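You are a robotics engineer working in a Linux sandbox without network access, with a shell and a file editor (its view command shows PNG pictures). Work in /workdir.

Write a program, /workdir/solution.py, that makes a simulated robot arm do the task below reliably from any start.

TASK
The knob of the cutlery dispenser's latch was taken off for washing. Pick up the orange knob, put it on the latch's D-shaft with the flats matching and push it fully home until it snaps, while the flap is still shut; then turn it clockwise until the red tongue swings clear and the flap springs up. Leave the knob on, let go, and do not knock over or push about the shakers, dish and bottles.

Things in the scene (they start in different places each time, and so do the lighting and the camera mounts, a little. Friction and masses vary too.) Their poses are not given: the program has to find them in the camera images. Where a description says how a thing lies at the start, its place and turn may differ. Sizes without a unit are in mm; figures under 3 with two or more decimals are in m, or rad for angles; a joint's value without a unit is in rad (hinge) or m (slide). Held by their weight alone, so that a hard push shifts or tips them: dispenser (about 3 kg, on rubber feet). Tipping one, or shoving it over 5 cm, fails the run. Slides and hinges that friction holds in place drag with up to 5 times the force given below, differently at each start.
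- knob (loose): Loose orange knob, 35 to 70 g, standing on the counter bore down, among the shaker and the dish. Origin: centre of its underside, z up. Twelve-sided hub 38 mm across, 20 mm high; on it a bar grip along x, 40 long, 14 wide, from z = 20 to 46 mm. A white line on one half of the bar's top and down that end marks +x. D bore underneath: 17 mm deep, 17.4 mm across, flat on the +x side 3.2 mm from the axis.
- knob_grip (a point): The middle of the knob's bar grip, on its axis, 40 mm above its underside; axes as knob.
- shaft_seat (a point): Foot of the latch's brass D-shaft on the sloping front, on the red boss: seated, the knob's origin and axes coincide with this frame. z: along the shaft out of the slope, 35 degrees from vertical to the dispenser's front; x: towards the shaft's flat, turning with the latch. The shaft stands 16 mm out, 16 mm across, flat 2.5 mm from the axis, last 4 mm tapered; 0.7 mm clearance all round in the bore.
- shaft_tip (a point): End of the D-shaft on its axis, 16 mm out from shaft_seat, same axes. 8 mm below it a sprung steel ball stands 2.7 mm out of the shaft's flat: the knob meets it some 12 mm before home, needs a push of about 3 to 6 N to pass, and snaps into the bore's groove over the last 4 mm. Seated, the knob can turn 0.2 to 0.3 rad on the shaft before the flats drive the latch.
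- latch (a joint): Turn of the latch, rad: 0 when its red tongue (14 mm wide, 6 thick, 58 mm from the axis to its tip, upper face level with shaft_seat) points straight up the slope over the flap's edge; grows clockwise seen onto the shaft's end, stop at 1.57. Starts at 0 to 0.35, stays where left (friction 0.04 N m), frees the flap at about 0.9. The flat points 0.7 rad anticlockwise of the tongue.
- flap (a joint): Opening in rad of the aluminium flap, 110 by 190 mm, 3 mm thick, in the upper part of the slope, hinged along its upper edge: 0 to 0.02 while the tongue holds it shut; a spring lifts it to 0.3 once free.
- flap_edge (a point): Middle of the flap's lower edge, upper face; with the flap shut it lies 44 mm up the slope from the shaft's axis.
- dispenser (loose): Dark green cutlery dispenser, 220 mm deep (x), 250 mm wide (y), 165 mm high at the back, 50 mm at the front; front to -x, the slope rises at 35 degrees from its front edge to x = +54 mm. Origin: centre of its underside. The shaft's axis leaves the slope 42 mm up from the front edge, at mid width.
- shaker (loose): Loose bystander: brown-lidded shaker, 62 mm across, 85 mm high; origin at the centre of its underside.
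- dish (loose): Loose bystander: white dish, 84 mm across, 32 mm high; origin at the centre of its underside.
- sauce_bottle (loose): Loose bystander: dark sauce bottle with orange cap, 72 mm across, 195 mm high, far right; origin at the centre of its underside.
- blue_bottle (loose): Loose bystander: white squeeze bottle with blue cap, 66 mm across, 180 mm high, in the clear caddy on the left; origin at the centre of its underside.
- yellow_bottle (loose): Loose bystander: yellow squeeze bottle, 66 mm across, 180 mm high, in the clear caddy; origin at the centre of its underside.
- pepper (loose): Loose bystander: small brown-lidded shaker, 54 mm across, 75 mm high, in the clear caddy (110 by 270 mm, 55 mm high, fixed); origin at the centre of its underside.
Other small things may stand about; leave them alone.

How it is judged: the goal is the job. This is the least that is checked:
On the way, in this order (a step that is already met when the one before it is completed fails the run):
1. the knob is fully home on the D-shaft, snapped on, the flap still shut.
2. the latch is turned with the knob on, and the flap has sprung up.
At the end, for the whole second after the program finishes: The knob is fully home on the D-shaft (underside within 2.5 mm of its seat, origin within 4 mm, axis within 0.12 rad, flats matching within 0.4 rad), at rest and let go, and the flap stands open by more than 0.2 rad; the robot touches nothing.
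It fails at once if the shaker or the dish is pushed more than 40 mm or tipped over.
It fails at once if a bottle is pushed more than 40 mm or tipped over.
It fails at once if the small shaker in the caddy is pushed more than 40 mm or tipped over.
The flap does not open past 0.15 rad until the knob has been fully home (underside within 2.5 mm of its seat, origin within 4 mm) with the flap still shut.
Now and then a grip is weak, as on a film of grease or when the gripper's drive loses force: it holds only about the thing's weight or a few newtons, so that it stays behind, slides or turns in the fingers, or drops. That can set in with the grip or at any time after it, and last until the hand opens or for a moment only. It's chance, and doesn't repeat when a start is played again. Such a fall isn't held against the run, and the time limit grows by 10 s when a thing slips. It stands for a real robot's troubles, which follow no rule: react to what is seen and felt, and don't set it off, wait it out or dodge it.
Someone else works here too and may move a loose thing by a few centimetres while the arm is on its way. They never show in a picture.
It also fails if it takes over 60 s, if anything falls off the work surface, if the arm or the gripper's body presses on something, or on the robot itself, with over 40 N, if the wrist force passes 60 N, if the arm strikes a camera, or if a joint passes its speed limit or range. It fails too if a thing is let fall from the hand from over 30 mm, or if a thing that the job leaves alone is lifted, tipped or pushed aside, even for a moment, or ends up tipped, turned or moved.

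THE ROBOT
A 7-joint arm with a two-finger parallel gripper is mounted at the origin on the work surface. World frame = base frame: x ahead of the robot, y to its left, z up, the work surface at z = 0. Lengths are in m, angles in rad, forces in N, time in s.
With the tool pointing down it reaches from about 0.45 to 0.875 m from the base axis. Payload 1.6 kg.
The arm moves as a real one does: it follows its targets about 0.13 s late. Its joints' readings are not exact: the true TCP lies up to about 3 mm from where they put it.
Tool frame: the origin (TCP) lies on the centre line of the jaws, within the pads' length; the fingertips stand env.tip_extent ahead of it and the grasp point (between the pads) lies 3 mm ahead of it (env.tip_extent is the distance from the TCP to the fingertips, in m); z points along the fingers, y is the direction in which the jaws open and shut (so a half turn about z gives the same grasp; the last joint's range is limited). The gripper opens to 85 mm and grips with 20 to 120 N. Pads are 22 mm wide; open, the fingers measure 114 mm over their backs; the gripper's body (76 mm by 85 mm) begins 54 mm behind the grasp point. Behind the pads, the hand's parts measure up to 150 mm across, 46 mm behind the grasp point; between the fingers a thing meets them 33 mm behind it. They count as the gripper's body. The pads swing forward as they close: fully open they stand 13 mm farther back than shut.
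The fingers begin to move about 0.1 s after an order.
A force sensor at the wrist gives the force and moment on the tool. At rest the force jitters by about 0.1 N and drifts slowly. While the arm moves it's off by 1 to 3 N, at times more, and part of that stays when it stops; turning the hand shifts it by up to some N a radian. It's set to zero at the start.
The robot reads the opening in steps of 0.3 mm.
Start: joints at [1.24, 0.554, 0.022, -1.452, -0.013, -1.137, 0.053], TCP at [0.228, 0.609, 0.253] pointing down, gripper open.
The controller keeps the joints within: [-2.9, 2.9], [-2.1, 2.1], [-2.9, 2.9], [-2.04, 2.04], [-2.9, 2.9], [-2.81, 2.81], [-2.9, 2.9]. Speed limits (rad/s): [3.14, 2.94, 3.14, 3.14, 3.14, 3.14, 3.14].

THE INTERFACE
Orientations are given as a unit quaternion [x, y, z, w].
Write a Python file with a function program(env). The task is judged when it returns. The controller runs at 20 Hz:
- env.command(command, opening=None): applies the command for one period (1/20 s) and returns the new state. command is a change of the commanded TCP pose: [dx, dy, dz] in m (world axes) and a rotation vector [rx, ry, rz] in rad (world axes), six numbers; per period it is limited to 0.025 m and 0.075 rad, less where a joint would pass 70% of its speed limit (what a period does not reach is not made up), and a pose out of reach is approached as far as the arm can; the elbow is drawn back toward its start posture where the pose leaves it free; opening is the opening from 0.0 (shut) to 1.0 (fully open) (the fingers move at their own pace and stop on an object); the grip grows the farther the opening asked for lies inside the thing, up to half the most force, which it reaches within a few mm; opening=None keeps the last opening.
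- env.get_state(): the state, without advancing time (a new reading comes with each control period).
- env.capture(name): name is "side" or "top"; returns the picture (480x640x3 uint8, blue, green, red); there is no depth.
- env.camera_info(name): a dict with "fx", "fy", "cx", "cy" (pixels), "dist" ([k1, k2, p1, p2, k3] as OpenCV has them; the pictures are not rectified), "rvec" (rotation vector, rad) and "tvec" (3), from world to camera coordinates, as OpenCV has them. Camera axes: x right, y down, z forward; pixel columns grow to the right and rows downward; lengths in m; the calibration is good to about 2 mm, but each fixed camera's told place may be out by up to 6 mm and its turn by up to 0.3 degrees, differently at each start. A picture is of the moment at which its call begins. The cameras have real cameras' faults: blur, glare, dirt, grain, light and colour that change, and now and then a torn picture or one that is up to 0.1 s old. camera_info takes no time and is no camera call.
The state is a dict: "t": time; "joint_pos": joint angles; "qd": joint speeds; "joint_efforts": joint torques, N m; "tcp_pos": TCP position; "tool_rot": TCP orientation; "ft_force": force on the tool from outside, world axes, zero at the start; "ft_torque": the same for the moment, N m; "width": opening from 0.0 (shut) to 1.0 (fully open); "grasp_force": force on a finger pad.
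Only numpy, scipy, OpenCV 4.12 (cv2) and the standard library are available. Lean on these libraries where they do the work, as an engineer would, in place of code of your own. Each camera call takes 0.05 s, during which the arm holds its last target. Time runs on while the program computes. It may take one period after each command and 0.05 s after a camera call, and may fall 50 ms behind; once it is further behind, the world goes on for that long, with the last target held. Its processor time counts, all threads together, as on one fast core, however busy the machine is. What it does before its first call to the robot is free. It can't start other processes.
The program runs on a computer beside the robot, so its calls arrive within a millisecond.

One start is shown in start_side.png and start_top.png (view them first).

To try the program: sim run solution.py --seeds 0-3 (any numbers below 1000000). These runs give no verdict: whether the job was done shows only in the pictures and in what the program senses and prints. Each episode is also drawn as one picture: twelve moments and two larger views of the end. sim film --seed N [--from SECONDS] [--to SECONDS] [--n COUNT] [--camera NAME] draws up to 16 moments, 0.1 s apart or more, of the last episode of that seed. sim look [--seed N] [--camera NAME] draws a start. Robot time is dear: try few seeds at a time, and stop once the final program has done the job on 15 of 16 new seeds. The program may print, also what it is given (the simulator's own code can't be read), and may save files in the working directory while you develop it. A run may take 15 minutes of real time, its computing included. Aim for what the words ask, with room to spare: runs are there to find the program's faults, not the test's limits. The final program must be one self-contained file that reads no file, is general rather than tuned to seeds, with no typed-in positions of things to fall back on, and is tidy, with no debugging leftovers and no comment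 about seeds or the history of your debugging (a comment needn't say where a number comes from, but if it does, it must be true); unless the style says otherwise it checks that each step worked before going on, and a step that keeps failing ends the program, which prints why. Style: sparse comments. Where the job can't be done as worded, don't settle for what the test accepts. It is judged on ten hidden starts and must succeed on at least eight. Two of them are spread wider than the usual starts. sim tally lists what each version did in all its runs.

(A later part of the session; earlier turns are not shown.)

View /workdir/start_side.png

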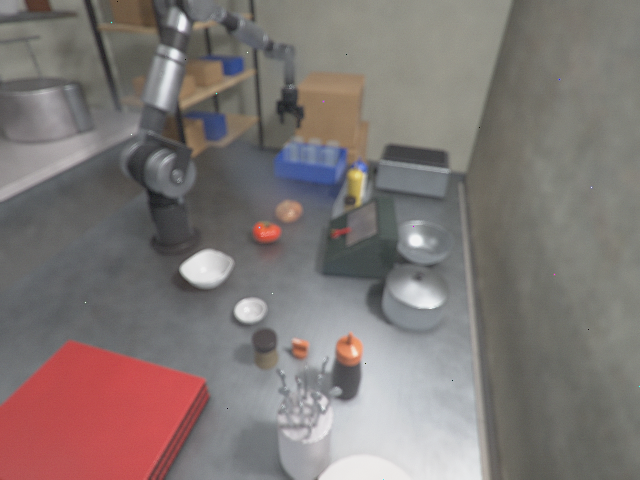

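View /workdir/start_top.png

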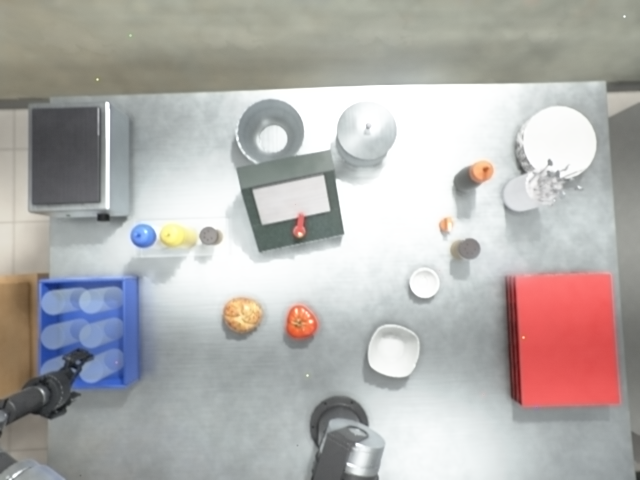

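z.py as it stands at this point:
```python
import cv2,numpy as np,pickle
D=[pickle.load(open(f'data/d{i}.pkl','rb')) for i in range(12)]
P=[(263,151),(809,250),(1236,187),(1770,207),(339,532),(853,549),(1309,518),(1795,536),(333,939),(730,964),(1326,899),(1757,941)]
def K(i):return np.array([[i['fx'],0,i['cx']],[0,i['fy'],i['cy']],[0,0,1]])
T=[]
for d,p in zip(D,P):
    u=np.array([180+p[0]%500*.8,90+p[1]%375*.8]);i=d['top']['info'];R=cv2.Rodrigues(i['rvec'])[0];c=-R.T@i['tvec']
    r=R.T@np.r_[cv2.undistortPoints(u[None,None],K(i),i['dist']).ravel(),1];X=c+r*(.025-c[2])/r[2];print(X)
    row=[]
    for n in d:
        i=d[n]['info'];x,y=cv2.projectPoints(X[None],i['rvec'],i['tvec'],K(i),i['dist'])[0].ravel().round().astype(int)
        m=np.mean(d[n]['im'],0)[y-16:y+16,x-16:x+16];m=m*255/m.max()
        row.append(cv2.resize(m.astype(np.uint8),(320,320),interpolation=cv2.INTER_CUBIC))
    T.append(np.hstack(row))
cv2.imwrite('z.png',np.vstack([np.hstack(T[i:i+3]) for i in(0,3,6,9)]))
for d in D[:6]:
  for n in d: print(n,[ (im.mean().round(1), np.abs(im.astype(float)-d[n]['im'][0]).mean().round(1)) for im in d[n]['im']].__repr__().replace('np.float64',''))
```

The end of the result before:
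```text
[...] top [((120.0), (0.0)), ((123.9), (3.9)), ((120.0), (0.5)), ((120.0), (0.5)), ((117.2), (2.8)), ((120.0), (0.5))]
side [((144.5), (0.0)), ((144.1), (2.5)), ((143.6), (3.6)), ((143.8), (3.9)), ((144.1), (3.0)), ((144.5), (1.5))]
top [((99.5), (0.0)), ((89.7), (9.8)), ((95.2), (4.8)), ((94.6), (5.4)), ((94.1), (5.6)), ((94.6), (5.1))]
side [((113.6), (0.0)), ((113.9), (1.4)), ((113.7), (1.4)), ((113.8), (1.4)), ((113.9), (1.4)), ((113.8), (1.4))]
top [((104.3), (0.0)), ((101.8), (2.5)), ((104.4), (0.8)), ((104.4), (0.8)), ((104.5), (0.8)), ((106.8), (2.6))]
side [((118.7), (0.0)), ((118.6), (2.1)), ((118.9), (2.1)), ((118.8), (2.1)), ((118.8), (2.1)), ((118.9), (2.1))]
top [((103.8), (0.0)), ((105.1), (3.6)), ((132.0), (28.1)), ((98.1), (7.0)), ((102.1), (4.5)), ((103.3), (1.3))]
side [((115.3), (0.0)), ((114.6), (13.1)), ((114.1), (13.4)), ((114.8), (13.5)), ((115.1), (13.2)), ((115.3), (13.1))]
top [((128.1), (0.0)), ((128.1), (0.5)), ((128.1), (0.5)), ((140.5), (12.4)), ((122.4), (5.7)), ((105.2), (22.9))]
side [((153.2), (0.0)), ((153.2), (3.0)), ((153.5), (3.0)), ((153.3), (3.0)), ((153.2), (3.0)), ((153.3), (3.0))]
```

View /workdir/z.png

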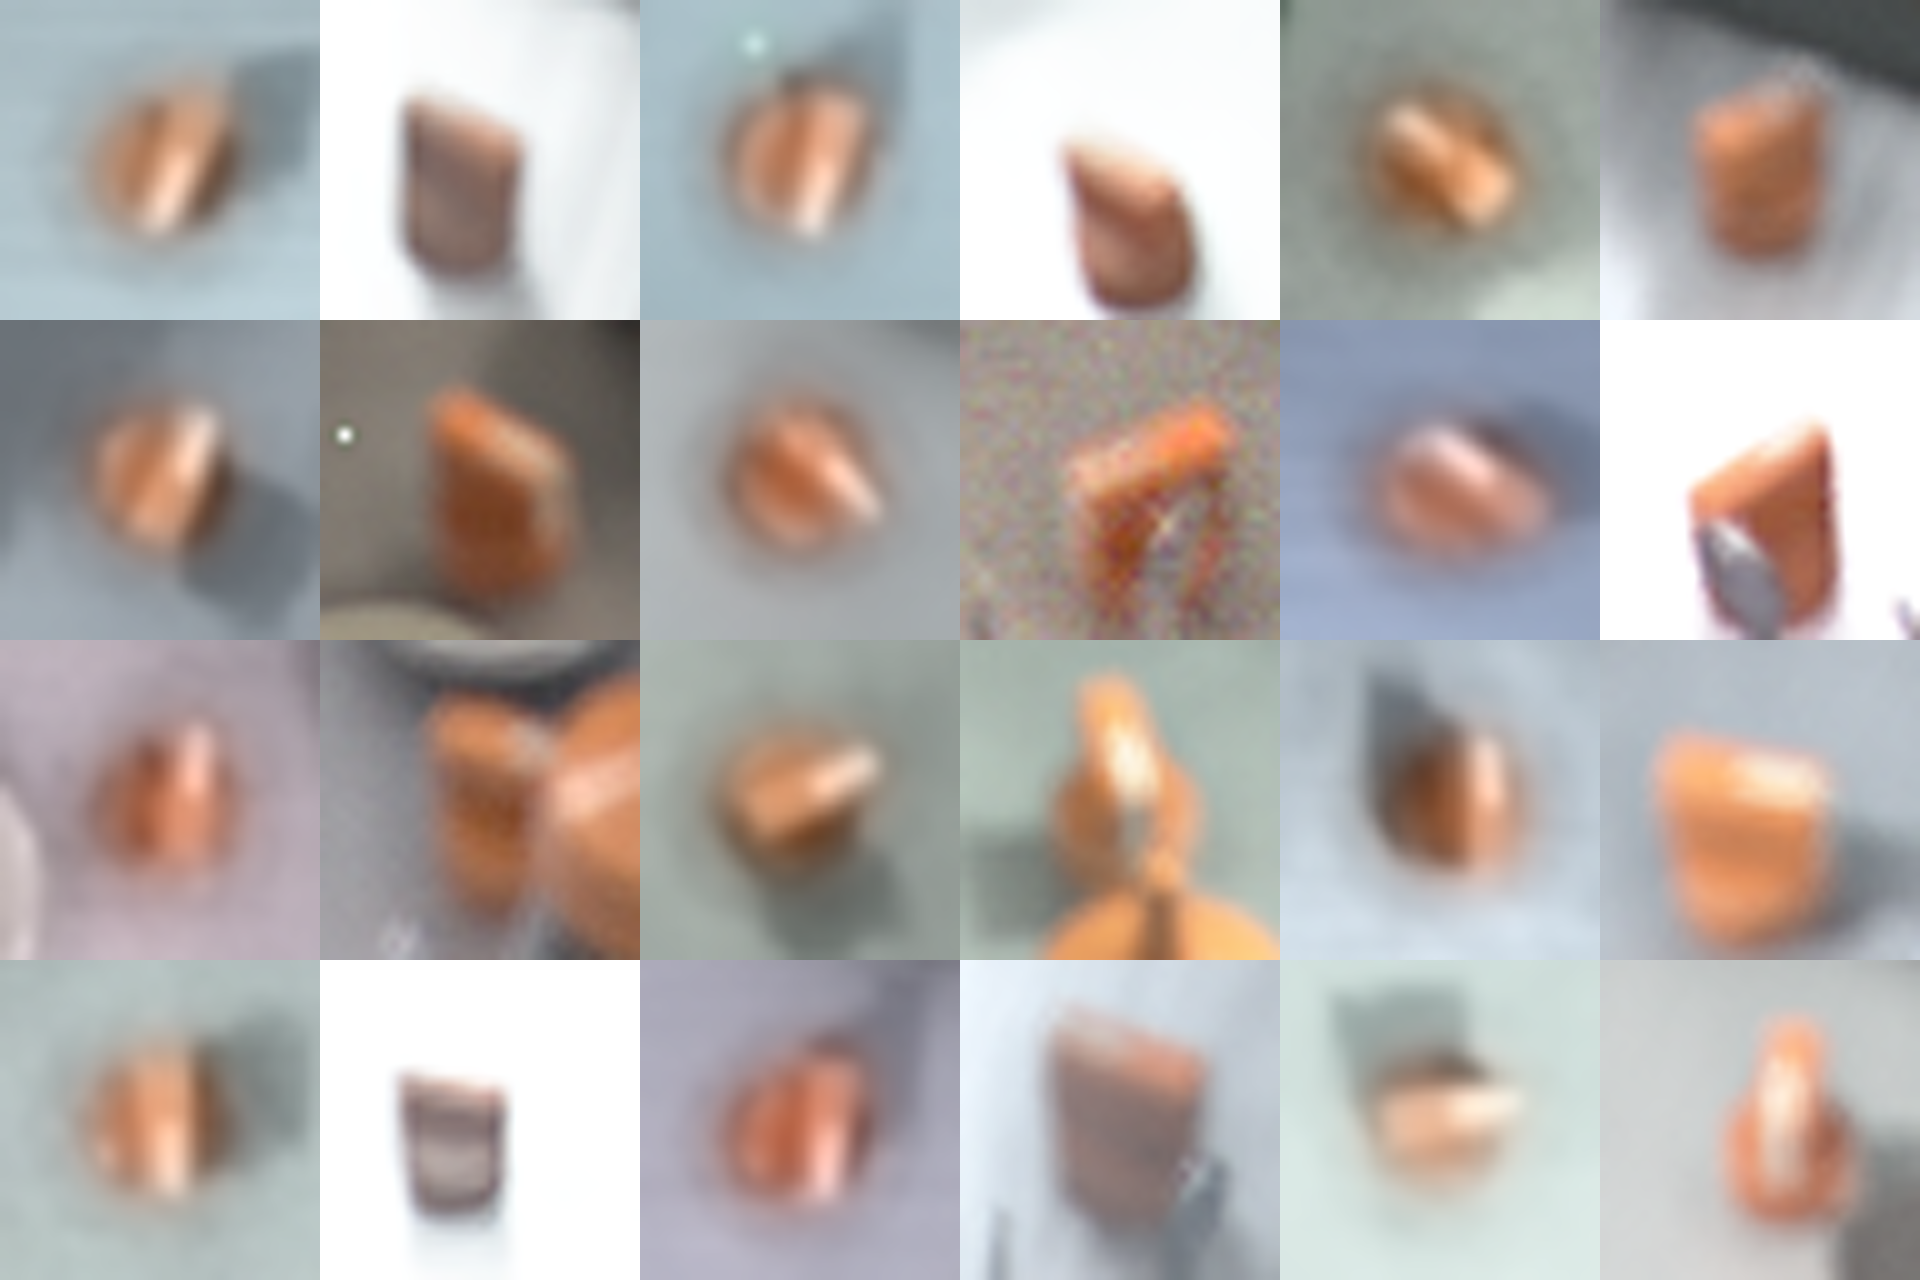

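```bash
cd /workdir; cat > vis.py <<'E'
"""Fit the orange knob on the dispenser's D-shaft and turn the latch until the flap opens."""
import cv2
import numpy as np
from scipy.ndimage import map_coordinates
from scipy.optimize import least_squares, minimize
from scipy.spatial.transform import Rotation

cv2.setNumThreads(1)

MM = 1e-3
UP = np.array([0.0, 0.0, 1.0])
SLOPE = np.radians(35)
SEAT_HEIGHT = 10 * MM  # of the boss above the slope
SHAFT_LENGTH = 16 * MM
FLAT_LEAD = 0.7
HUB_RADIUS = 19 * MM
HUB_HEIGHT = 20 * MM


class StepFailed(Exception):
    pass


def rot(axis, angle):
    return cv2.Rodrigues(np.eye(3)["xyz".index(axis)] * angle)[0]


def wrap(angle):
    return (angle + np.pi) % (2 * np.pi) - np.pi


def limit(vector, size):
    return vector * min(1.0, size / (np.linalg.norm(vector) + 1e-12))


# ---------------------------------------------------------------- cameras and rendering

class Camera:
    def __init__(self, env, name):
        info = env.camera_info(name)
        self.env, self.name = env, name
        self.K = np.array([[info["fx"], 0, info["cx"]], [0, info["fy"], info["cy"]], [0, 0, 1]])
        self.dist, self.rvec, self.tvec = (np.array(info[k], float) for k in ("dist", "rvec", "tvec"))
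        self.R = cv2.Rodrigues(self.rvec)[0]
        self.centre = -self.R.T @ self.tvec
        self.image = None

    def look(self):
        """Median of three frames, each scaled so that the grey counter reads about 1."""
        frames = []
        for _ in range(3):
            frame = self.env.capture(self.name)
            sample = frame[120:400:6, 160:520:6].reshape(-1, 3) + 1.0
            grey = sample.mean(1, keepdims=True)
            white = np.median(sample / grey, 0) * np.median(grey)
            frames.append(cv2.transform(frame.astype(np.float32), np.diag(1 / white)))
        a, b, c = frames
        self.image = np.maximum(np.minimum(a, b), np.minimum(np.maximum(a, b), c))

    def project(self, points):
        local = np.asarray(points) @ self.R.T + self.tvec
        x, y = local[..., 0] / local[..., 2], local[..., 1] / local[..., 2]
        k1, k2, p1, p2, k3 = self.dist
        r2 = x * x + y * y
        radial = 1 + r2 * (k1 + r2 * (k2 + r2 * k3))
        u = x * radial + 2 * p1 * x * y + p2 * (r2 + 2 * x * x)
        v = y * radial + 2 * p2 * x * y + p1 * (r2 + 2 * y * y)
        return np.stack([u, v], -1) * self.K.diagonal()[:2] + self.K[:2, 2]

    def at_height(self, pixel, z):
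        xy = cv2.undistortPoints(np.array([[pixel]], float), self.K, self.dist).ravel()
        ray = self.R.T @ np.r_[xy, 1]
        return self.centre + ray * (z - self.centre[2]) / ray[2]

    def pixel_size(self, point):
        return (self.R[2] @ point + self.tvec[2]) / self.K[0, 0]

    def blobs(self, mask, z):
        """(position, diameter, elongation, mean colour) of each blob, taken to lie at height z."""
        count, labels, stats, centres = cv2.connectedComponentsWithStats(mask.astype(np.uint8))
        for i in range(1, count):
            x, y, w, h, area = stats[i]
            if 25 < area < 3000:
                inside = labels[y:y + h, x:x + w] == i
                spread = np.linalg.eigvalsh(np.cov(np.nonzero(inside))) + 0.1
                point = self.at_height(centres[i], z)
                yield (point, 2 * np.sqrt(area / np.pi) * self.pixel_size(point),
                       np.sqrt(spread[1] / spread[0]), self.image[y:y + h, x:x + w][inside].mean(0))


def prism(outline, z0, z1, side, top):
    """Faces (corners, layer) of an upright prism over an anticlockwise outline; sizes in mm."""
    low, high = (np.c_[outline, np.full(len(outline), z)] * MM for z in (z0, z1))
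    sides = np.broadcast_to(side, len(low))
    return [(np.array([low[i - 1], low[i], high[i], high[i - 1]]), sides[i])
            for i in range(len(low))] + [(high, top)]


def rectangle(x0, x1, y0, y1):
    return np.array([[x0, y0], [x1, y0], [x1, y1], [x0, y1]], float)


def polygon(radius, corners=12):
    angles = (np.arange(corners) + 0.5) * 2 * np.pi / corners
    return radius * np.c_[np.cos(angles), np.sin(angles)]


class Model:
    """Faces in painting order; each belongs to a layer of one colour, layer 0 being none."""

    def __init__(self, faces):
        self.corners = np.vstack([f for f, _ in faces])
        self.starts = np.cumsum([0] + [len(f) for f, _ in faces])
        self.normals = np.array([np.cross(f[1] - f[0], f[2] - f[1]) for f, _ in faces])
        self.layers = [int(layer) for _, layer in faces]


class Patch:
    """A square cut from a camera's picture, into which models are drawn for comparison."""
    FINE = 4

    def __init__(self, camera, point, half):
        self.camera, self.size = camera, 2 * half
        corner = np.round(camera.project(point)).astype(int) - half
        x, y = self.corner = np.clip(corner, 0, np.array(camera.image.shape[1::-1]) - self.size)
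        self.pixels = camera.image[y:y + self.size, x:x + self.size].reshape(-1, 3).astype(float)

    def draw(self, model, position, R, blur):
        """Share of each pixel that each layer covers."""
        world = model.corners @ R.T + position
        fine = (self.camera.project(world) - self.corner + 0.5) * self.FINE - 0.5
        fine = np.round(fine * 16).astype(np.int32)
        facing = ((self.camera.centre - world[model.starts[:-1]]) * (model.normals @ R.T)).sum(1)
        canvas = np.zeros((self.size * self.FINE,) * 2, np.uint8)
        for i in np.flatnonzero(facing > 0):
            cv2.fillConvexPoly(canvas, fine[model.starts[i]:model.starts[i + 1]], model.layers[i], shift=4)
        cover = cv2.merge([cv2.resize(cv2.compare(canvas, layer, cv2.CMP_EQ), (self.size,) * 2,
                                      interpolation=cv2.INTER_AREA)
                           for layer in range(1, max(model.layers) + 1)])
        return cv2.GaussianBlur(cover / np.float32(255), (0, 0), blur).reshape(self.size ** 2, -1)


def regress(basis, values, weights):
    """Weighted linear fit: residuals and coefficients."""
    A, b = basis * weights[:, None], values * weights[:, None]
    coefficients = np.linalg.solve(A.T @ A + 1e-2 * np.eye(A.shape[1]), A.T @ b)
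    return (b - A @ coefficients).ravel(), coefficients


def refine(residuals, start, steps, rounds=8):
    """Least squares with difference steps wide enough to bridge the drawing's pixel grid."""
    def jacobian(x):
        return np.array([(residuals(x + d) - residuals(x - d)) / (2 * d.sum()) for d in np.diag(steps)]).T
    return least_squares(residuals, start, jacobian, x_scale=steps, max_nfev=rounds, ftol=3e-3)


HUB_SIDE, HUB_TOP, BAR_SIDE, BAR_END, BAR_TOP, LINE = range(1, 7)
KNOB = Model(prism(polygon(19.3), 0, 20, HUB_SIDE, HUB_TOP)
             + prism(rectangle(-20, 20, -7, 7), 20, 46, [BAR_END, BAR_SIDE] * 2, BAR_TOP)
             + [prism(rectangle(1, 20, -2.5, 2.5), 22, 46, LINE, LINE)[i] for i in (2, 4)])
LATCH = Model(prism(rectangle(0, 58, -7, 7), -6, 0, 1, 1) + prism(polygon(16, 16), -8, 0, 1, 1)
              + prism(polygon(7), 0, 16, 2, 2))


def warmth(pixels):
    return pixels[..., 2] - pixels[..., 0]


# ---------------------------------------------------------------- the dispenser

class Dispenser:
    """Pose as seen from above: x, y of the shaft's seat and yaw, and the latch's angle."""
    SEAT = np.array([-110, 0, 50]) * MM + rot("y", -SLOPE) @ [42 * MM, 0, SEAT_HEIGHT]
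    OUTLINE = np.array([[-110, -125, 50], [54, -125, 165], [110, -125, 165],
                        [110, 125, 165], [54, 125, 165], [-110, 125, 50]]) * MM - SEAT

    def __init__(self, camera, pose=None):
        self.camera = camera
        self._gradients()
        self.pose = self._search() if pose is None else pose
        self._fit()

    def _gradients(self):
        grey = np.log(cv2.cvtColor(self.camera.image, cv2.COLOR_BGR2GRAY) + 0.3)
        self.smooth = {sigma: cv2.GaussianBlur(grey, (0, 0), sigma) for sigma in (1, 2.5)}

    @staticmethod
    def flap(angle):
        corners = np.c_[rectangle(-110, 0, -95, 95), np.zeros(4)] * MM @ rot("y", angle).T
        return (corners + [154 * MM, 0, 3 * MM - SEAT_HEIGHT]) @ rot("y", -SLOPE).T

    def _contrast(self, outline, pose, sigma):
        """Brightness outside less inside at points along each edge of an outline."""
        a = outline @ rot("z", pose[2]).T + [pose[0], pose[1], self.SEAT[2]]
        share = np.linspace(0.06, 0.94, 20)[:, None]
        pixels = self.camera.project(a[:, None] + share * (np.roll(a, -1, 0) - a)[:, None])
        along = pixels[:, -1] - pixels[:, 0]
        out = (sigma * along[:, ::-1] * [-1, 1] / np.linalg.norm(along, axis=1)[:, None])[:, None]
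        outer, inner = (map_coordinates(self.smooth[sigma], (p[..., 1], p[..., 0]), order=1, mode="nearest")
                        for p in (pixels + out, pixels - out))
        return (outer - inner).astype(float)

    def _score(self, pose, sigma):
        contrast = np.r_[self._contrast(self.OUTLINE, pose, sigma), -self._contrast(self.flap(0.01), pose, sigma)]
        return np.mean(np.arcsinh(contrast / 0.05))

    def _search(self):
        image = cv2.GaussianBlur(self.camera.image, (0, 0), 1.2)
        red = (image[..., 2] - image[..., 1]) / (image[..., 2] + 0.3)
        guesses = [np.r_[point[:2] - 14 * MM * rot("z", yaw - 0.2)[:2, 0], yaw]
                   for level in (0.08, 0.2) for point, size, elongation, _ in self.camera.blobs(red > level, 0.09)
                   if 0.02 < size < 0.075 and 1.3 < elongation < 6 and 0.35 < np.hypot(*point[:2]) < 1.0
                   for yaw in np.arange(-1, 1.01, 0.08)]
        if not guesses:
            raise StepFailed("the red latch is not in view")
        return max(guesses, key=lambda pose: self._score(pose, 2.5))

    def _fit(self):
        for sigma in (2.5, 1):
            simplex = self.pose + np.vstack([np.zeros(3), np.diag([2 * MM, 2 * MM, 0.015]) * sigma])
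            best = minimize(lambda pose: -self._score(pose, sigma), self.pose, method="Nelder-Mead",
                            options=dict(initial_simplex=simplex, xatol=3e-4 * sigma, fatol=1, maxfev=120))
            self.pose = best.x
        self.score = -best.fun
        self.seat = np.r_[self.pose[:2], self.SEAT[2]]
        self.slope = rot("z", self.pose[2]) @ rot("y", -SLOPE)
        self.latch, self.shift = self.fit_latch(self.camera)

    def fit_latch(self, camera, angle=None):
        """The latch's angle, unless given, and its shift across the picture from where it is expected."""
        patch = Patch(camera, self.seat + 20 * MM * self.slope[:, 0], 22)
        red = patch.pixels[:, 2:] - patch.pixels[:, 1:2]
        ones = np.ones(len(red))

        def residuals(x):
            R = self.slope @ rot("z", -(x[2] if angle is None else angle))
            return regress(np.c_[patch.draw(LATCH, self.seat + x[:2] @ camera.R[:2], R, 1.6), ones], red, ones)[0]
        free = 3 if angle is None else 2
        x = refine(residuals, [0, 0, 0.2][:free], [MM, MM, 0.04][:free], 12).x
        return (x[2] if angle is None else angle), x[:2] @ camera.R[:2]


# ---------------------------------------------------------------- the knob on the counter

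class KnobView:
    """Compares one camera's picture with an upright knob at x, y, yaw."""

    def __init__(self, camera, guess):
        self.patch = Patch(camera, np.r_[guess[:2], 0.023], int(0.045 / camera.pixel_size(guess)))
        self.ones = np.ones(len(self.patch.pixels))
        warm = warmth(self.patch.pixels)[:, None]
        self.xy = refine(lambda xy: regress(np.c_[self.outline(xy, 2.0), self.ones], warm, self.ones)[0],
                         guess[:2], [MM, MM]).x
        # Shadows spoil the brightness around the knob, but not the colour.
        self.weights = 0.15 + np.clip(self.outline(self.xy, 1.0) * 1.5, 0, 1)

    def outline(self, xy, blur):
        return sum(self.patch.draw(KNOB, np.r_[xy, 0], rot("z", a), blur).sum(1) for a in (0, 1.05, 2.1)) / 3

    def compare(self, pose):
        cover = self.patch.draw(KNOB, np.r_[pose[:2], 0], rot("z", pose[2]), 1.0)
        cover[:, BAR_TOP - 1] += cover[:, LINE - 1]
        basis = np.c_[cover, self.ones]
        residuals, colours = regress(basis, self.patch.pixels, self.weights)
        if colours[LINE - 1, 0] < 0:
            basis[:, LINE - 1] = 0
            residuals, colours = regress(basis, self.patch.pixels, self.weights)
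        self.fit = basis @ colours
        self.colours = colours
        return residuals

    def best(self, yaw, rounds=6):
        return refine(self.compare, np.r_[self.xy, yaw], [0.7 * MM, 0.7 * MM, 0.08], rounds)


def knob_candidates(camera):
    image = cv2.GaussianBlur(camera.image, (0, 0), 1.2)
    orange = warmth(image) / (image[..., 2] + 0.3)
    return [b for b in camera.blobs(orange > 0.17, 0.025) if 0.3 < np.hypot(*b[0][:2]) < 0.95]
E
cat > t1.py <<'E'
import pickle,time,sys
from vis import *
np.set_printoptions(precision=3,suppress=True,linewidth=200)
class Env:
    def __init__(s,i): s.d=pickle.load(open(f'data/d{i}.pkl','rb'));s.k=0
    def camera_info(s,n):return s.d[n]['info']
    def capture(s,n): s.k+=1;return s.d[n]['im'][s.k%len(s.d[n]['im'])]
if __name__=='__main__':
  T=[];U=[]
  for i in range(12):
    e=Env(i);top,side=Camera(e,'top'),Camera(e,'side');t=time.time();top.look();side.look();t1=time.time()
    d=Dispenser(top);t2=time.time()
    print(i,d.pose,'score %.2f latch %.2f'%(d.score,d.latch),d.shift*1e3,d.fit_latch(side,d.latch)[1]*1e3,'t %.2f %.2f'%(t1-t,t2-t1))
    c=knob_candidates(top)
    print('   ',[(round(b[1]*1e3),round(float(b[2]),1),round(float((b[3][1]-b[3][0])/(b[3][2]-b[3][0])),2)) for b in c])
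    c=[b for b in c if np.linalg.norm((b[0]-d.seat)[:2])>.06]
    b=min(c,key=lambda b:abs(b[1]-.045)+.02*b[2]);row=[]
    for cam in(top,side):
        t=time.time();v=KnobView(cam,b[0]);f=sorted([v.best(y) for y in np.arange(8)*np.pi/4],key=lambda r:r.cost)
        o=[r for r in f if abs(wrap(r.x[2]-f[0].x[2]))>.6][0]
        print('   ',cam.name,v.xy*1e3,f[0].x[:2]*1e3,'yaw %.2f cost %.2f other %.2f x%.2f t %.2f'%(wrap(f[0].x[2]),f[0].cost,wrap(o.x[2]),o.cost/f[0].cost,time.time()-t))
        v.compare(f[0].x);n=v.patch.size
        for im in(v.patch.pixels,v.fit):row.append(cv2.resize(np.clip(im.reshape(n,n,3)/v.patch.pixels.max()*255,0,255).astype(np.uint8),(160,160),interpolation=cv2.INTER_CUBIC))
    T.append(np.hstack(row))
    u=top.project(d.seat).astype(int)-[70,105];im=cv2.resize(np.clip(top.image[u[1]:u[1]+140,u[0]:u[0]+140]*150,0,255).astype(np.uint8),(480,480),interpolation=cv2.INTER_CUBIC)
    for P in(d.OUTLINE@rot('z',d.pose[2]).T,d.flap(0)@rot('z',d.pose[2]).T,np.c_[rectangle(0,58,-7,7),[0]*4]*MM@(d.slope@rot('z',-d.latch)).T):
        cv2.polylines(im,[((top.project(P+d.seat)-u+.5)*480/140).astype(np.int32)],True,(0,255,0))
    U.append(im)
  cv2.imwrite('z.png',np.vstack([np.hstack(T[i:i+3]) for i in(0,3,6,9)]))
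  cv2.imwrite('z2.png',np.vstack([np.hstack(U[i:i+4]) for i in(0,4,8)]))
E
OMP_NUM_THREADS=1 python3 t1.py
```

View /workdir/z.png

View /workdir/z2.png

```text
0 [0.547 0.107 0.197] score 1.91 latch 0.17 [2.327 1.755 0.161] [-6.643  0.034  2.566] t 0.01 0.06
    [(78, 1.2, 0.35), (44, 1.2, 0.32), (91, 1.6, 0.84), (100, 1.2, 0.44), (102, 1.1, 0.19), (91, 3.2, 0.72)]
    top [ 626.175 -182.471] [ 625.217 -185.864] yaw 2.65 cost 2.64 other -0.44 x1.63 t 0.12
    side [ 617.646 -180.782] [ 622.442 -186.014] yaw 2.77 cost 6.12 other -0.30 x1.03 t 0.14
1 [0.527 0.113 0.265] score 1.91 latch 0.13 [1.327 0.532 0.108] [ 5.001 -2.845 -5.831] t 0.01 0.05
    [(78, 1.1, 0.31), (91, 1.5, 0.87), (55, 2.0, 0.07), (45, 1.1, 0.29), (109, 1.1, 0.45), (102, 1.1, 0.19)]
    top [ 385.597 -273.292] [ 385.574 -273.033] yaw 2.86 cost 1.63 other -0.32 x1.49 t 0.11
    side [ 387.555 -282.477] [ 396.502 -285.821] yaw 2.95 cost 6.62 other -0.17 x1.00 t 0.12
2 [ 0.518  0.081 -0.246] score 2.13 latch 0.22 [2.342 0.05  0.179] [-0.264  1.061  1.487] t 0.01 0.06
    [(79, 1.1, 0.36), (88, 1.7, 0.76), (57, 2.0, 0.12), (45, 1.1, 0.34), (111, 1.1, 0.46), (107, 1.1, 0.2), (94, 3.0, 0.73)]
    top [ 545.167 -124.336] [ 545.846 -122.322] yaw -2.30 cost 1.17 other 0.82 x1.01 t 0.11
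    side [ 543.606 -118.574] [ 544.568 -119.841] yaw 1.07 cost 2.02 other -2.15 x1.16 t 0.11
3 [0.495 0.046 0.052] score 2.16 latch 0.07 [3.064 1.487 0.157] [4.55  1.535 0.483] t 0.01 0.06
    [(78, 1.1, 0.35), (79, 1.4, 0.73), (56, 2.0, 0.1), (46, 1.1, 0.34), (110, 1.1, 0.49), (105, 1.1, 0.21), (99, 3.0, 0.75)]
    top [ 477.363 -174.312] [ 477.691 -174.997] yaw -0.46 cost 3.89 other 2.69 x1.35 t 0.10
    side [ 478.25  -172.025] [ 482.94  -176.037] yaw -0.47 cost 3.33 other 2.66 x1.11 t 0.12
4 [0.503 0.032 0.067] score 2.23 latch 0.11 [0.532 0.421 0.052] [0.466 0.731 0.825] t 0.01 0.06
    [(76, 1.2, 0.32), (41, 5.0, 0.84), (45, 1.0, 0.3), (90, 1.6, 0.81), (69, 1.1, 0.41), (108, 1.1, 0.5), (103, 1.1, 0.22), (93, 3.1, 0.76)]
    top [ 622.121 -345.421] [ 622.481 -343.87 ] yaw -2.36 cost 1.58 other 0.78 x1.88 t 0.09
    side [ 625.87  -342.891] [ 626.386 -348.217] yaw -2.38 cost 11.68 other 0.80 x1.10 t 0.15
5 [0.519 0.024 0.073] score 1.87 latch 0.33 [1.973 0.13  0.129] [-2.305  1.284  2.705] t 0.00 0.07
    [(79, 1.1, 0.31), (84, 1.4, 0.78), (53, 2.2, 0.12), (48, 1.3, 0.3), (103, 1.1, 0.48), (104, 1.1, 0.2), (87, 3.4, 0.76)]
    top [ 550.782 -402.15 ] [ 551.866 -401.108] yaw 0.85 cost 2.01 other -2.25 x1.68 t 0.12
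    side [ 555.783 -399.751] [ 552.024 -404.702] yaw 0.97 cost 16.73 other -2.24 x1.07 t 0.17
6 [ 0.53   0.069 -0.072] score 2.43 latch 0.35 [-1.601  0.132 -0.088] [4.617 3.541 3.259] t 0.01 0.07
    [(75, 1.2, 0.37), (43, 1.1, 0.36), (84, 1.5, 0.85), (51, 2.0, 0.13), (105, 1.1, 0.5), (100, 1.1, 0.21), (92, 3.1, 0.76)]
    top [ 651.145 -297.365] [ 652.323 -296.301] yaw -0.13 cost 0.79 other 3.03 x1.89 t 0.13
    side [ 672.761 -281.408] [ 673.176 -281.13 ] yaw -2.39 cost 13.03 other 1.43 x1.00 t 0.17
7 [ 0.537  0.131 -0.158] score 2.16 latch 0.13 [3.372 0.954 0.299] [0.178 2.725 3.74 ] t 0.00 0.05
    [(78, 1.2, 0.33), (92, 1.5, 0.79), (45, 1.0, 0.32), (58, 1.9, 0.08), (110, 1.1, 0.44), (105, 1.1, 0.2), (98, 2.9, 0.71)]
    top [ 608.866 -227.994] [ 606.402 -228.585] yaw -1.17 cost 4.11 other 1.96 x1.29 t 0.14
    side [ 611.817 -245.609] [ 609.369 -239.552] yaw 2.35 cost 11.69 other 1.30 x1.01 t 0.15
8 [0.517 0.113 0.17 ] score 2.28 latch 0.29 [ 0.639 -1.008  0.06 ] [-1.872 -1.613 -1.521] t 0.01 0.06
    [(77, 1.2, 0.34), (96, 1.6, 0.85), (57, 2.0, 0.11), (44, 1.1, 0.33), (105, 1.1, 0.21), (79, 3.5, 0.67)]
    top [ 539.099 -367.986] [ 542.44  -365.762] yaw 0.03 cost 1.39 other -3.08 x1.37 t 0.14
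    side [ 536.665 -368.333] [ 540.839 -369.722] yaw 0.06 cost 4.11 other 3.13 x1.34 t 0.17
9 [0.566 0.047 0.166] score 1.87 latch 0.25 [2.038 0.768 0.161] [-9.034  0.071  3.559] t 0.01 0.06
    [(78, 1.1, 0.33), (55, 2.2, 0.08), (89, 1.6, 0.72), (43, 1.1, 0.3), (103, 1.1, 0.42), (102, 1.1, 0.18), (91, 3.3, 0.73)]
    top [482.25 -95.24] [481.796 -96.701] yaw 3.13 cost 2.69 other 0.04 x1.26 t 0.12
    side [466.206 -85.506] [474.478 -97.013] yaw -0.06 cost 4.75 other 2.97 x1.03 t 0.12
10 [ 0.533  0.06  -0.141] score 2.02 latch 0.17 [-0.344  0.156 -0.012] [-1.797  5.183  7.8  ] t 0.01 0.06
    [(80, 1.2, 0.31), (48, 1.3, 0.29), (93, 1.5, 0.91), (57, 1.9, 0.14), (106, 1.1, 0.46), (103, 1.1, 0.2), (94, 3.1, 0.72)]
    top [ 613.168 -339.825] [ 611.405 -340.647] yaw 3.08 cost 2.02 other 0.00 x1.79 t 0.12
    side [ 608.886 -329.738] [ 612.737 -334.515] yaw 3.10 cost 3.66 other 0.02 x1.10 t 0.16
11 [ 0.495  0.102 -0.274] score 1.81 latch 0.05 [1.589 0.001 0.118] [5.501 3.147 2.135] t 0.01 0.07
    [(66, 1.2, 0.35), (82, 1.7, 0.87), (39, 2.5, 0.01), (32, 1.2, 0.32), (102, 1.1, 0.45), (95, 1.1, 0.15), (79, 3.5, 0.72)]
    top [ 525.014 -148.275] [ 528.587 -147.868] yaw -1.43 cost 1.44 other 1.78 x1.38 t 0.12
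    side [ 531.794 -144.868] [ 534.815 -147.032] yaw -1.58 cost 3.07 other 1.54 x1.07 t 0.13
```

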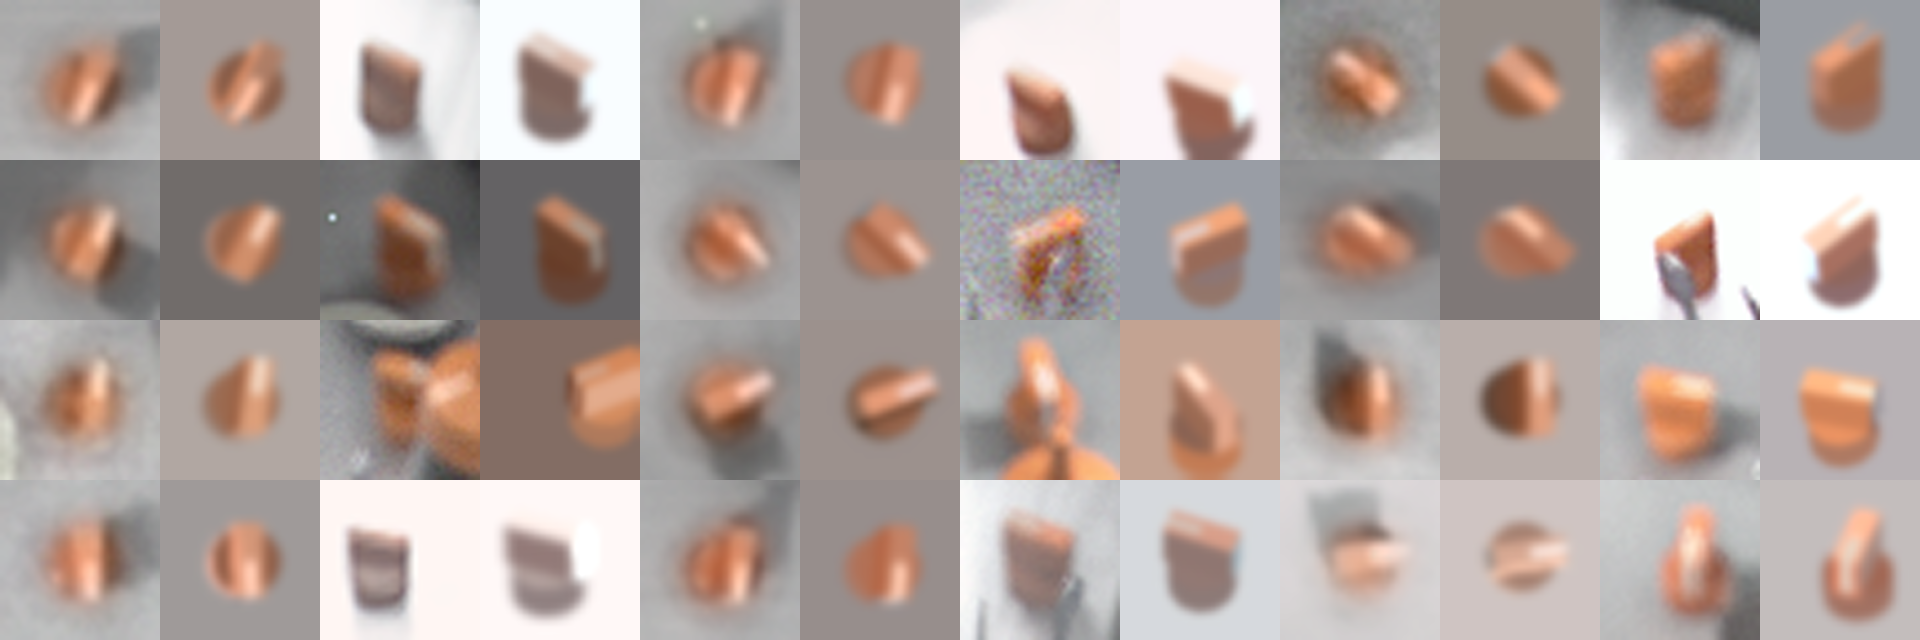

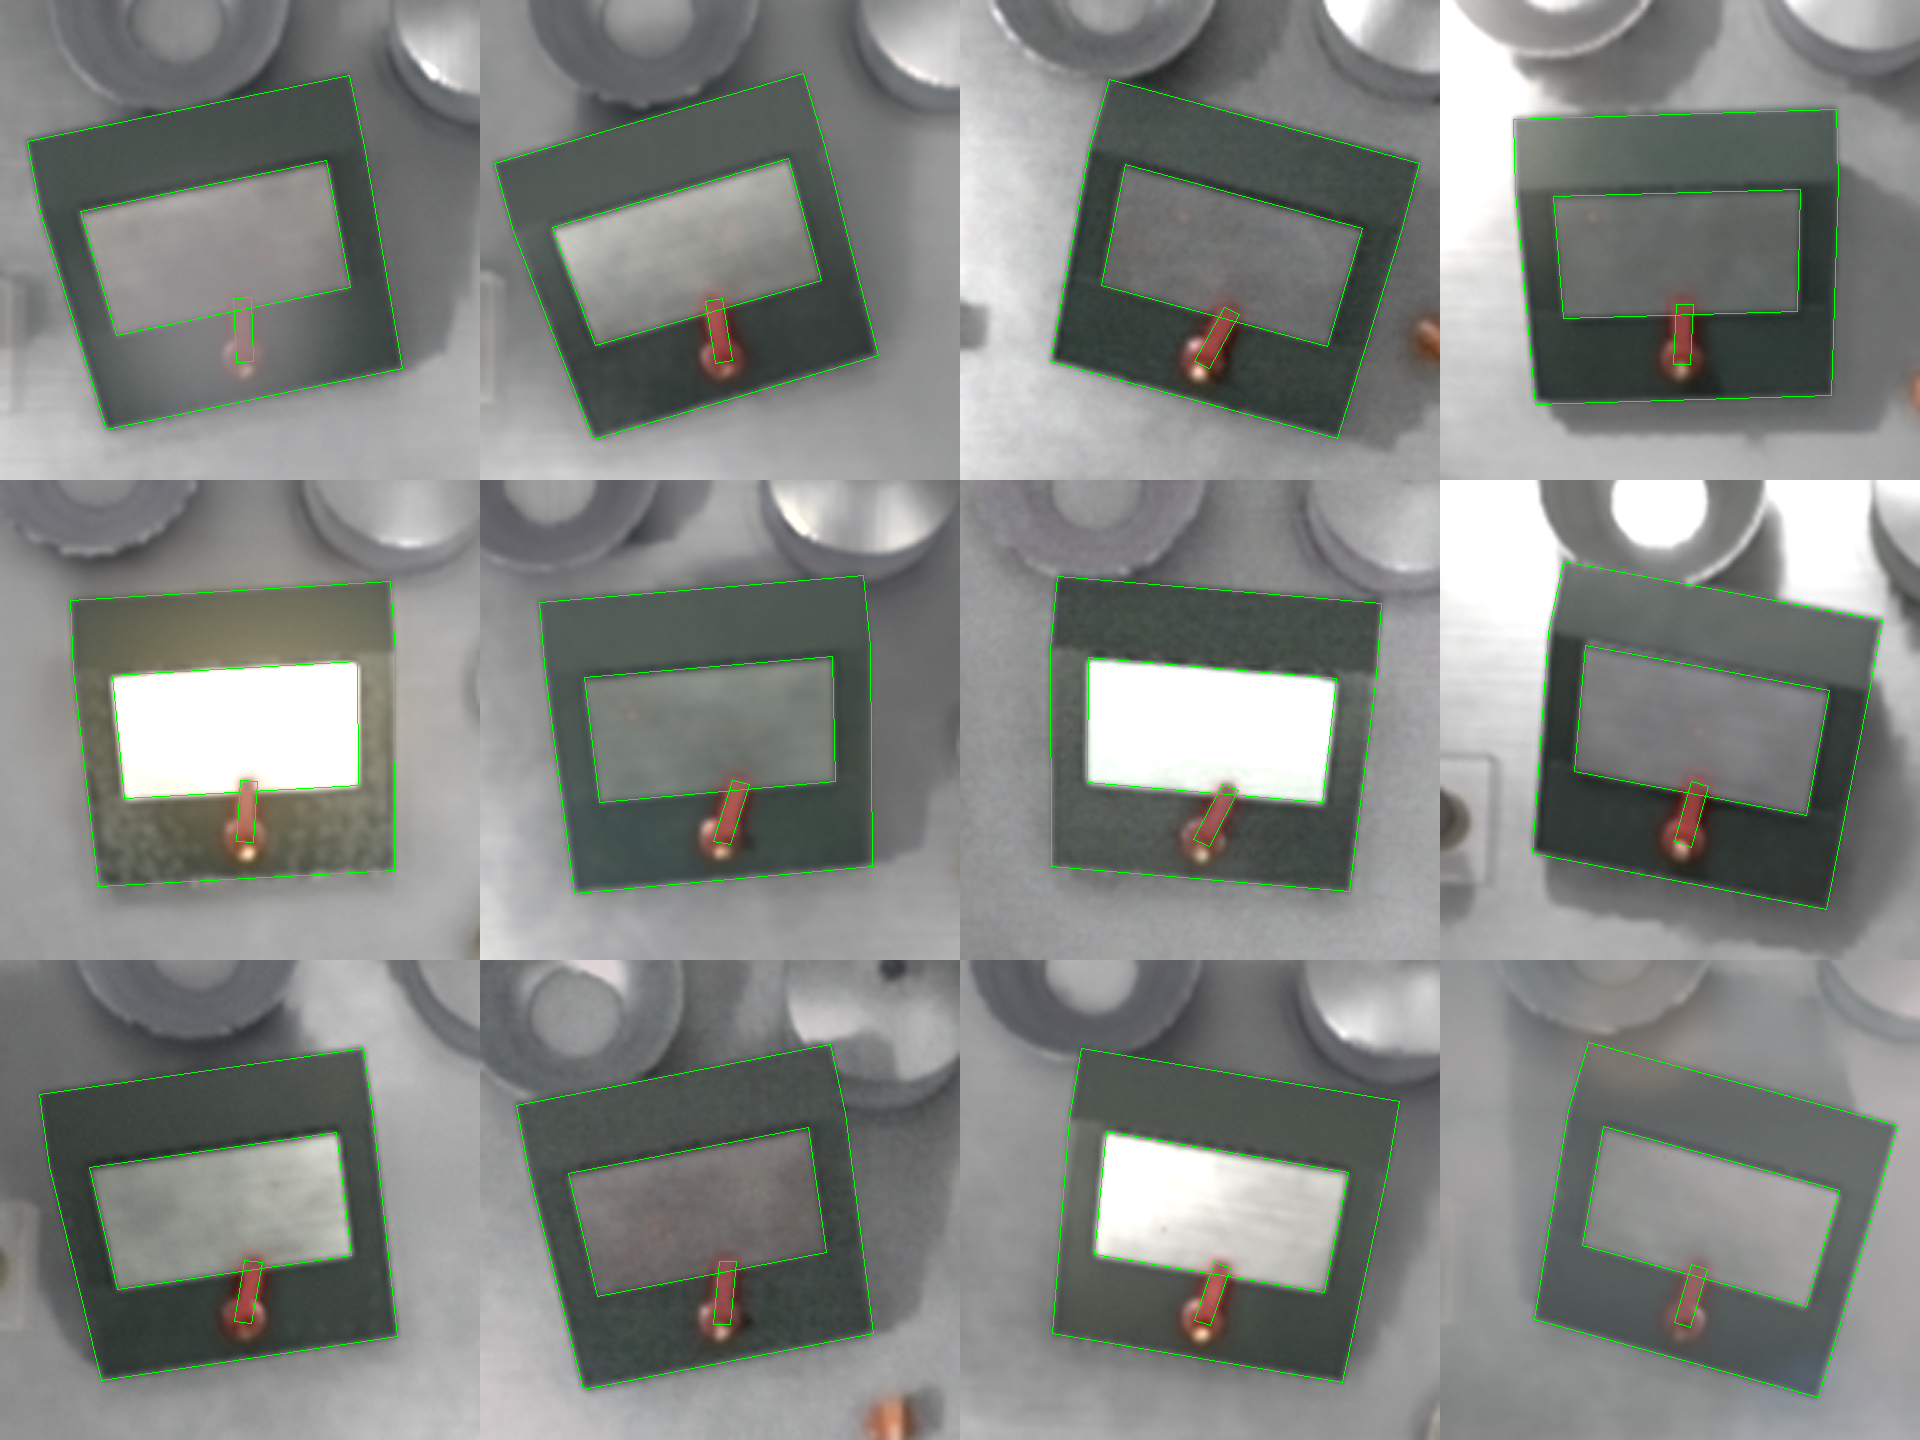

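```bash
cd /workdir; cat > arm.py <<'E'


# ---------------------------------------------------------------- the arm

PERIOD = 0.05
STROKE = 85 * MM
FLIP = np.diag([1.0, -1.0, -1.0])


class Arm:
    """Keeps track of the commanded pose (p, R) and of the wrist force since the last tare."""

    def __init__(self, env):
        self.env = env
        self.state = env.get_state()
        self.p, self.R = self.position, self.rotation
        self.bias = np.zeros(3)

    position = property(lambda self: np.array(self.state["tcp_pos"]))
    rotation = property(lambda self: Rotation.from_quat(self.state["tool_rot"]).as_matrix())
    force = property(lambda self: self.state["ft_force"] - self.bias)
    width = property(lambda self: self.state["width"] * STROKE)

    def step(self, p=None, R=None, width=None):
        p, R = self.p if p is None else p, self.R if R is None else R
        change = np.r_[p - self.p, Rotation.from_matrix(R @ self.R.T).as_rotvec()]
        self.state = self.env.command(change, None if width is None else width / STROKE)
        self.p, self.R = np.array(p), R

    def wait(self, periods):
        """Holds still and returns the mean force."""
        forces = []
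        for _ in range(periods):
            self.step()
            forces.append(self.force)
        return np.mean(forces, 0)

    def tare(self):
        self.bias = self.bias + self.wait(3)
E
cat > exp1_.py <<'E'

import pickle,time
class Rec:
    def __init__(s,env): s.env=env;s.log=[];s.ims=[];s.tip_extent=env.tip_extent;s.tag=''
    def camera_info(s,n):return s.env.camera_info(n)
    def get_state(s):return s.env.get_state()
    def capture(s,n):
        im=s.env.capture(n);s.ims.append((n,s.tag,s.env.get_state(),im));return im
    def command(s,c,o=None):
        st=s.env.command(c,o);s.log.append((s.tag,np.array(c),o,st));return st
def move(a,p,R=None,v=.35,w=1.1):
    p0,R0=a.p,a.R;r=Rotation.from_matrix((R0 if R is None else R)@R0.T).as_rotvec();p=np.array(p)
    n=int(max(np.linalg.norm(p-p0)/v,np.linalg.norm(r)/w,.25)*1.5/PERIOD)+1
    for s in np.arange(1,n+1)/n:
        s=s*s*(3-2*s);a.step(p0+s*(p-p0),Rotation.from_rotvec(s*r).as_matrix()@R0)
    a.wait(6);print(a.env.tag,'t %.1f err'%a.state['t'],(a.position-a.p)*1e3,Rotation.from_matrix(a.rotation@a.R.T).as_rotvec(),a.state['joint_pos'],a.force)
def touch(a,d,dist,v,f):
    a.tare()
    for i in range(int(dist/v/PERIOD)):
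        a.step(a.p+d*v*PERIOD)
        if -a.force@d>f:break
    a.wait(8)
def program(env):
    np.set_printoptions(precision=3,suppress=True,linewidth=200)
    env=Rec(env)
    try:
        top,side=Camera(env,'top'),Camera(env,'side');top.look();side.look();d=Dispenser(top)
        b=min([b for b in knob_candidates(top) if np.linalg.norm((b[0]-d.seat)[:2])>.06],key=lambda b:abs(b[1]-.045)+.02*b[2])
        v=KnobView(top,b[0]);k=min([v.best(y) for y in np.arange(8)*np.pi/4],key=lambda r:r.cost).x;print(k,d.pose,d.latch)
        a=Arm(env);a.step(width=.04);env.tag='go'
        move(a,[.55,.25,.27]);R=rot('z',k[2])@FLIP
        move(a,[k[0],k[1],.25],R);env.tag='h25';top.look();side.look()
        move(a,[k[0],k[1],.13],R);env.tag='h13';top.look();side.look()
        move(a,[k[0],k[1],.08],R);env.tag='down';touch(a,-UP,.032,.04,4);top.look();side.look()
        env.tag='close';a.step(width=0);a.wait(14);top.look();side.look();a.step(width=.019);a.wait(8)
        env.tag='hub';touch(a,-UP,.012,.012,3);move(a,a.position+.0007*UP);env.tag='close2';a.step(width=0);a.wait(10)
        env.tag='lift';move(a,[k[0],k[1],.19]);top.look();side.look()
        S=d.slope@rot('z',FLAT_LEAD-d.latch);n=S[:,2]
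        env.tag='carry';move(a,d.seat+n*.12,S@FLIP);top.look();side.look()
        env.tag='hover';move(a,d.seat+n*.075);top.look();side.look()
        env.tag='axial';touch(a,-n,.04,.012,6);top.look();side.look()
        env.tag='slide'
        for u in (S[:,0],-S[:,0],S[:,1],-S[:,1]):
            for i in range(10):
                if np.linalg.norm(a.force)<15:a.step(a.p+u*.0003)
            a.wait(4)
    finally:
        pickle.dump(dict(log=env.log,ims=env.ims,info={n:env.camera_info(n) for n in('top','side')}),open('data/exp.pkl','wb'))
E
cat vis.py arm.py exp1_.py > exp1.py; time sim run exp1.py --seeds 7
```

```text
seed 7: ran (24.4 s, 0.3 s of it while the program computed)
  peaks (forces smoothed over 0.04 s; joint_speed as a share of its limit): {'wrist_N': 27.51, 'joint_speed': 0.69}
  printed:
    [ 0.606 -0.228  5.124] [ 0.537  0.131 -0.158] 0.12758124065100818
    go t 3.0 err [-0.322  1.093  0.259] [0.002 0.    0.001] [ 0.524  0.477 -0.073 -1.544  0.038 -1.123 -0.77 ] [-0.194  0.139  0.006]
    go t 6.5 err [0.545 0.721 0.351] [-0.001  0.     0.001] [-0.124  0.632 -0.319 -1.387  0.204 -1.154  0.692] [-1.891 -2.244  0.083]
    h25 t 7.7 err [0.404 0.241 0.881] [-0.001 -0.001 -0.   ] [-0.184  0.729 -0.213 -1.516  0.178 -0.915  0.707] [-1.349 -2.079 -0.016]
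    h13 t 8.7 err [-0.038  0.277 -0.364] [-0.001  0.001 -0.   ] [-0.219  0.781 -0.154 -1.554  0.147 -0.819  0.729] [-1.954 -2.398 -0.018]
    hub t 13.7 err [ 0.158  0.511 -0.455] [-0.001 -0.    -0.   ] [-0.298  0.804 -0.028 -1.597  0.029 -0.741  0.822] [-0.483 -0.102 -0.111]
    lift t 15.2 err [-0.333  0.627  0.016] [-0.001  0.    -0.   ] [-0.306  0.614 -0.015 -1.52   0.01  -1.007  0.836] [-0.003 -0.28  -0.378]
    carry t 18.1 err [ 12.08  -27.028  -0.416] [ 0.038  0.052 -0.126] [ 1.263  1.142 -1.466 -2.039  1.549 -0.817 -1.151] [0.484 1.15  0.443]
    hover t 19.1 err [ 12.114 -28.08   -1.108] [ 0.032  0.051 -0.126] [ 1.188  1.182 -1.386 -2.015  1.642 -0.782 -1.222] [ 1.174  0.698 -0.023]
seed 7 drawn, picture: /workdir/pics/film_13_7.png
1 run

real	0m30.410s
user	0m0.019s
sys	0m0.007s
```

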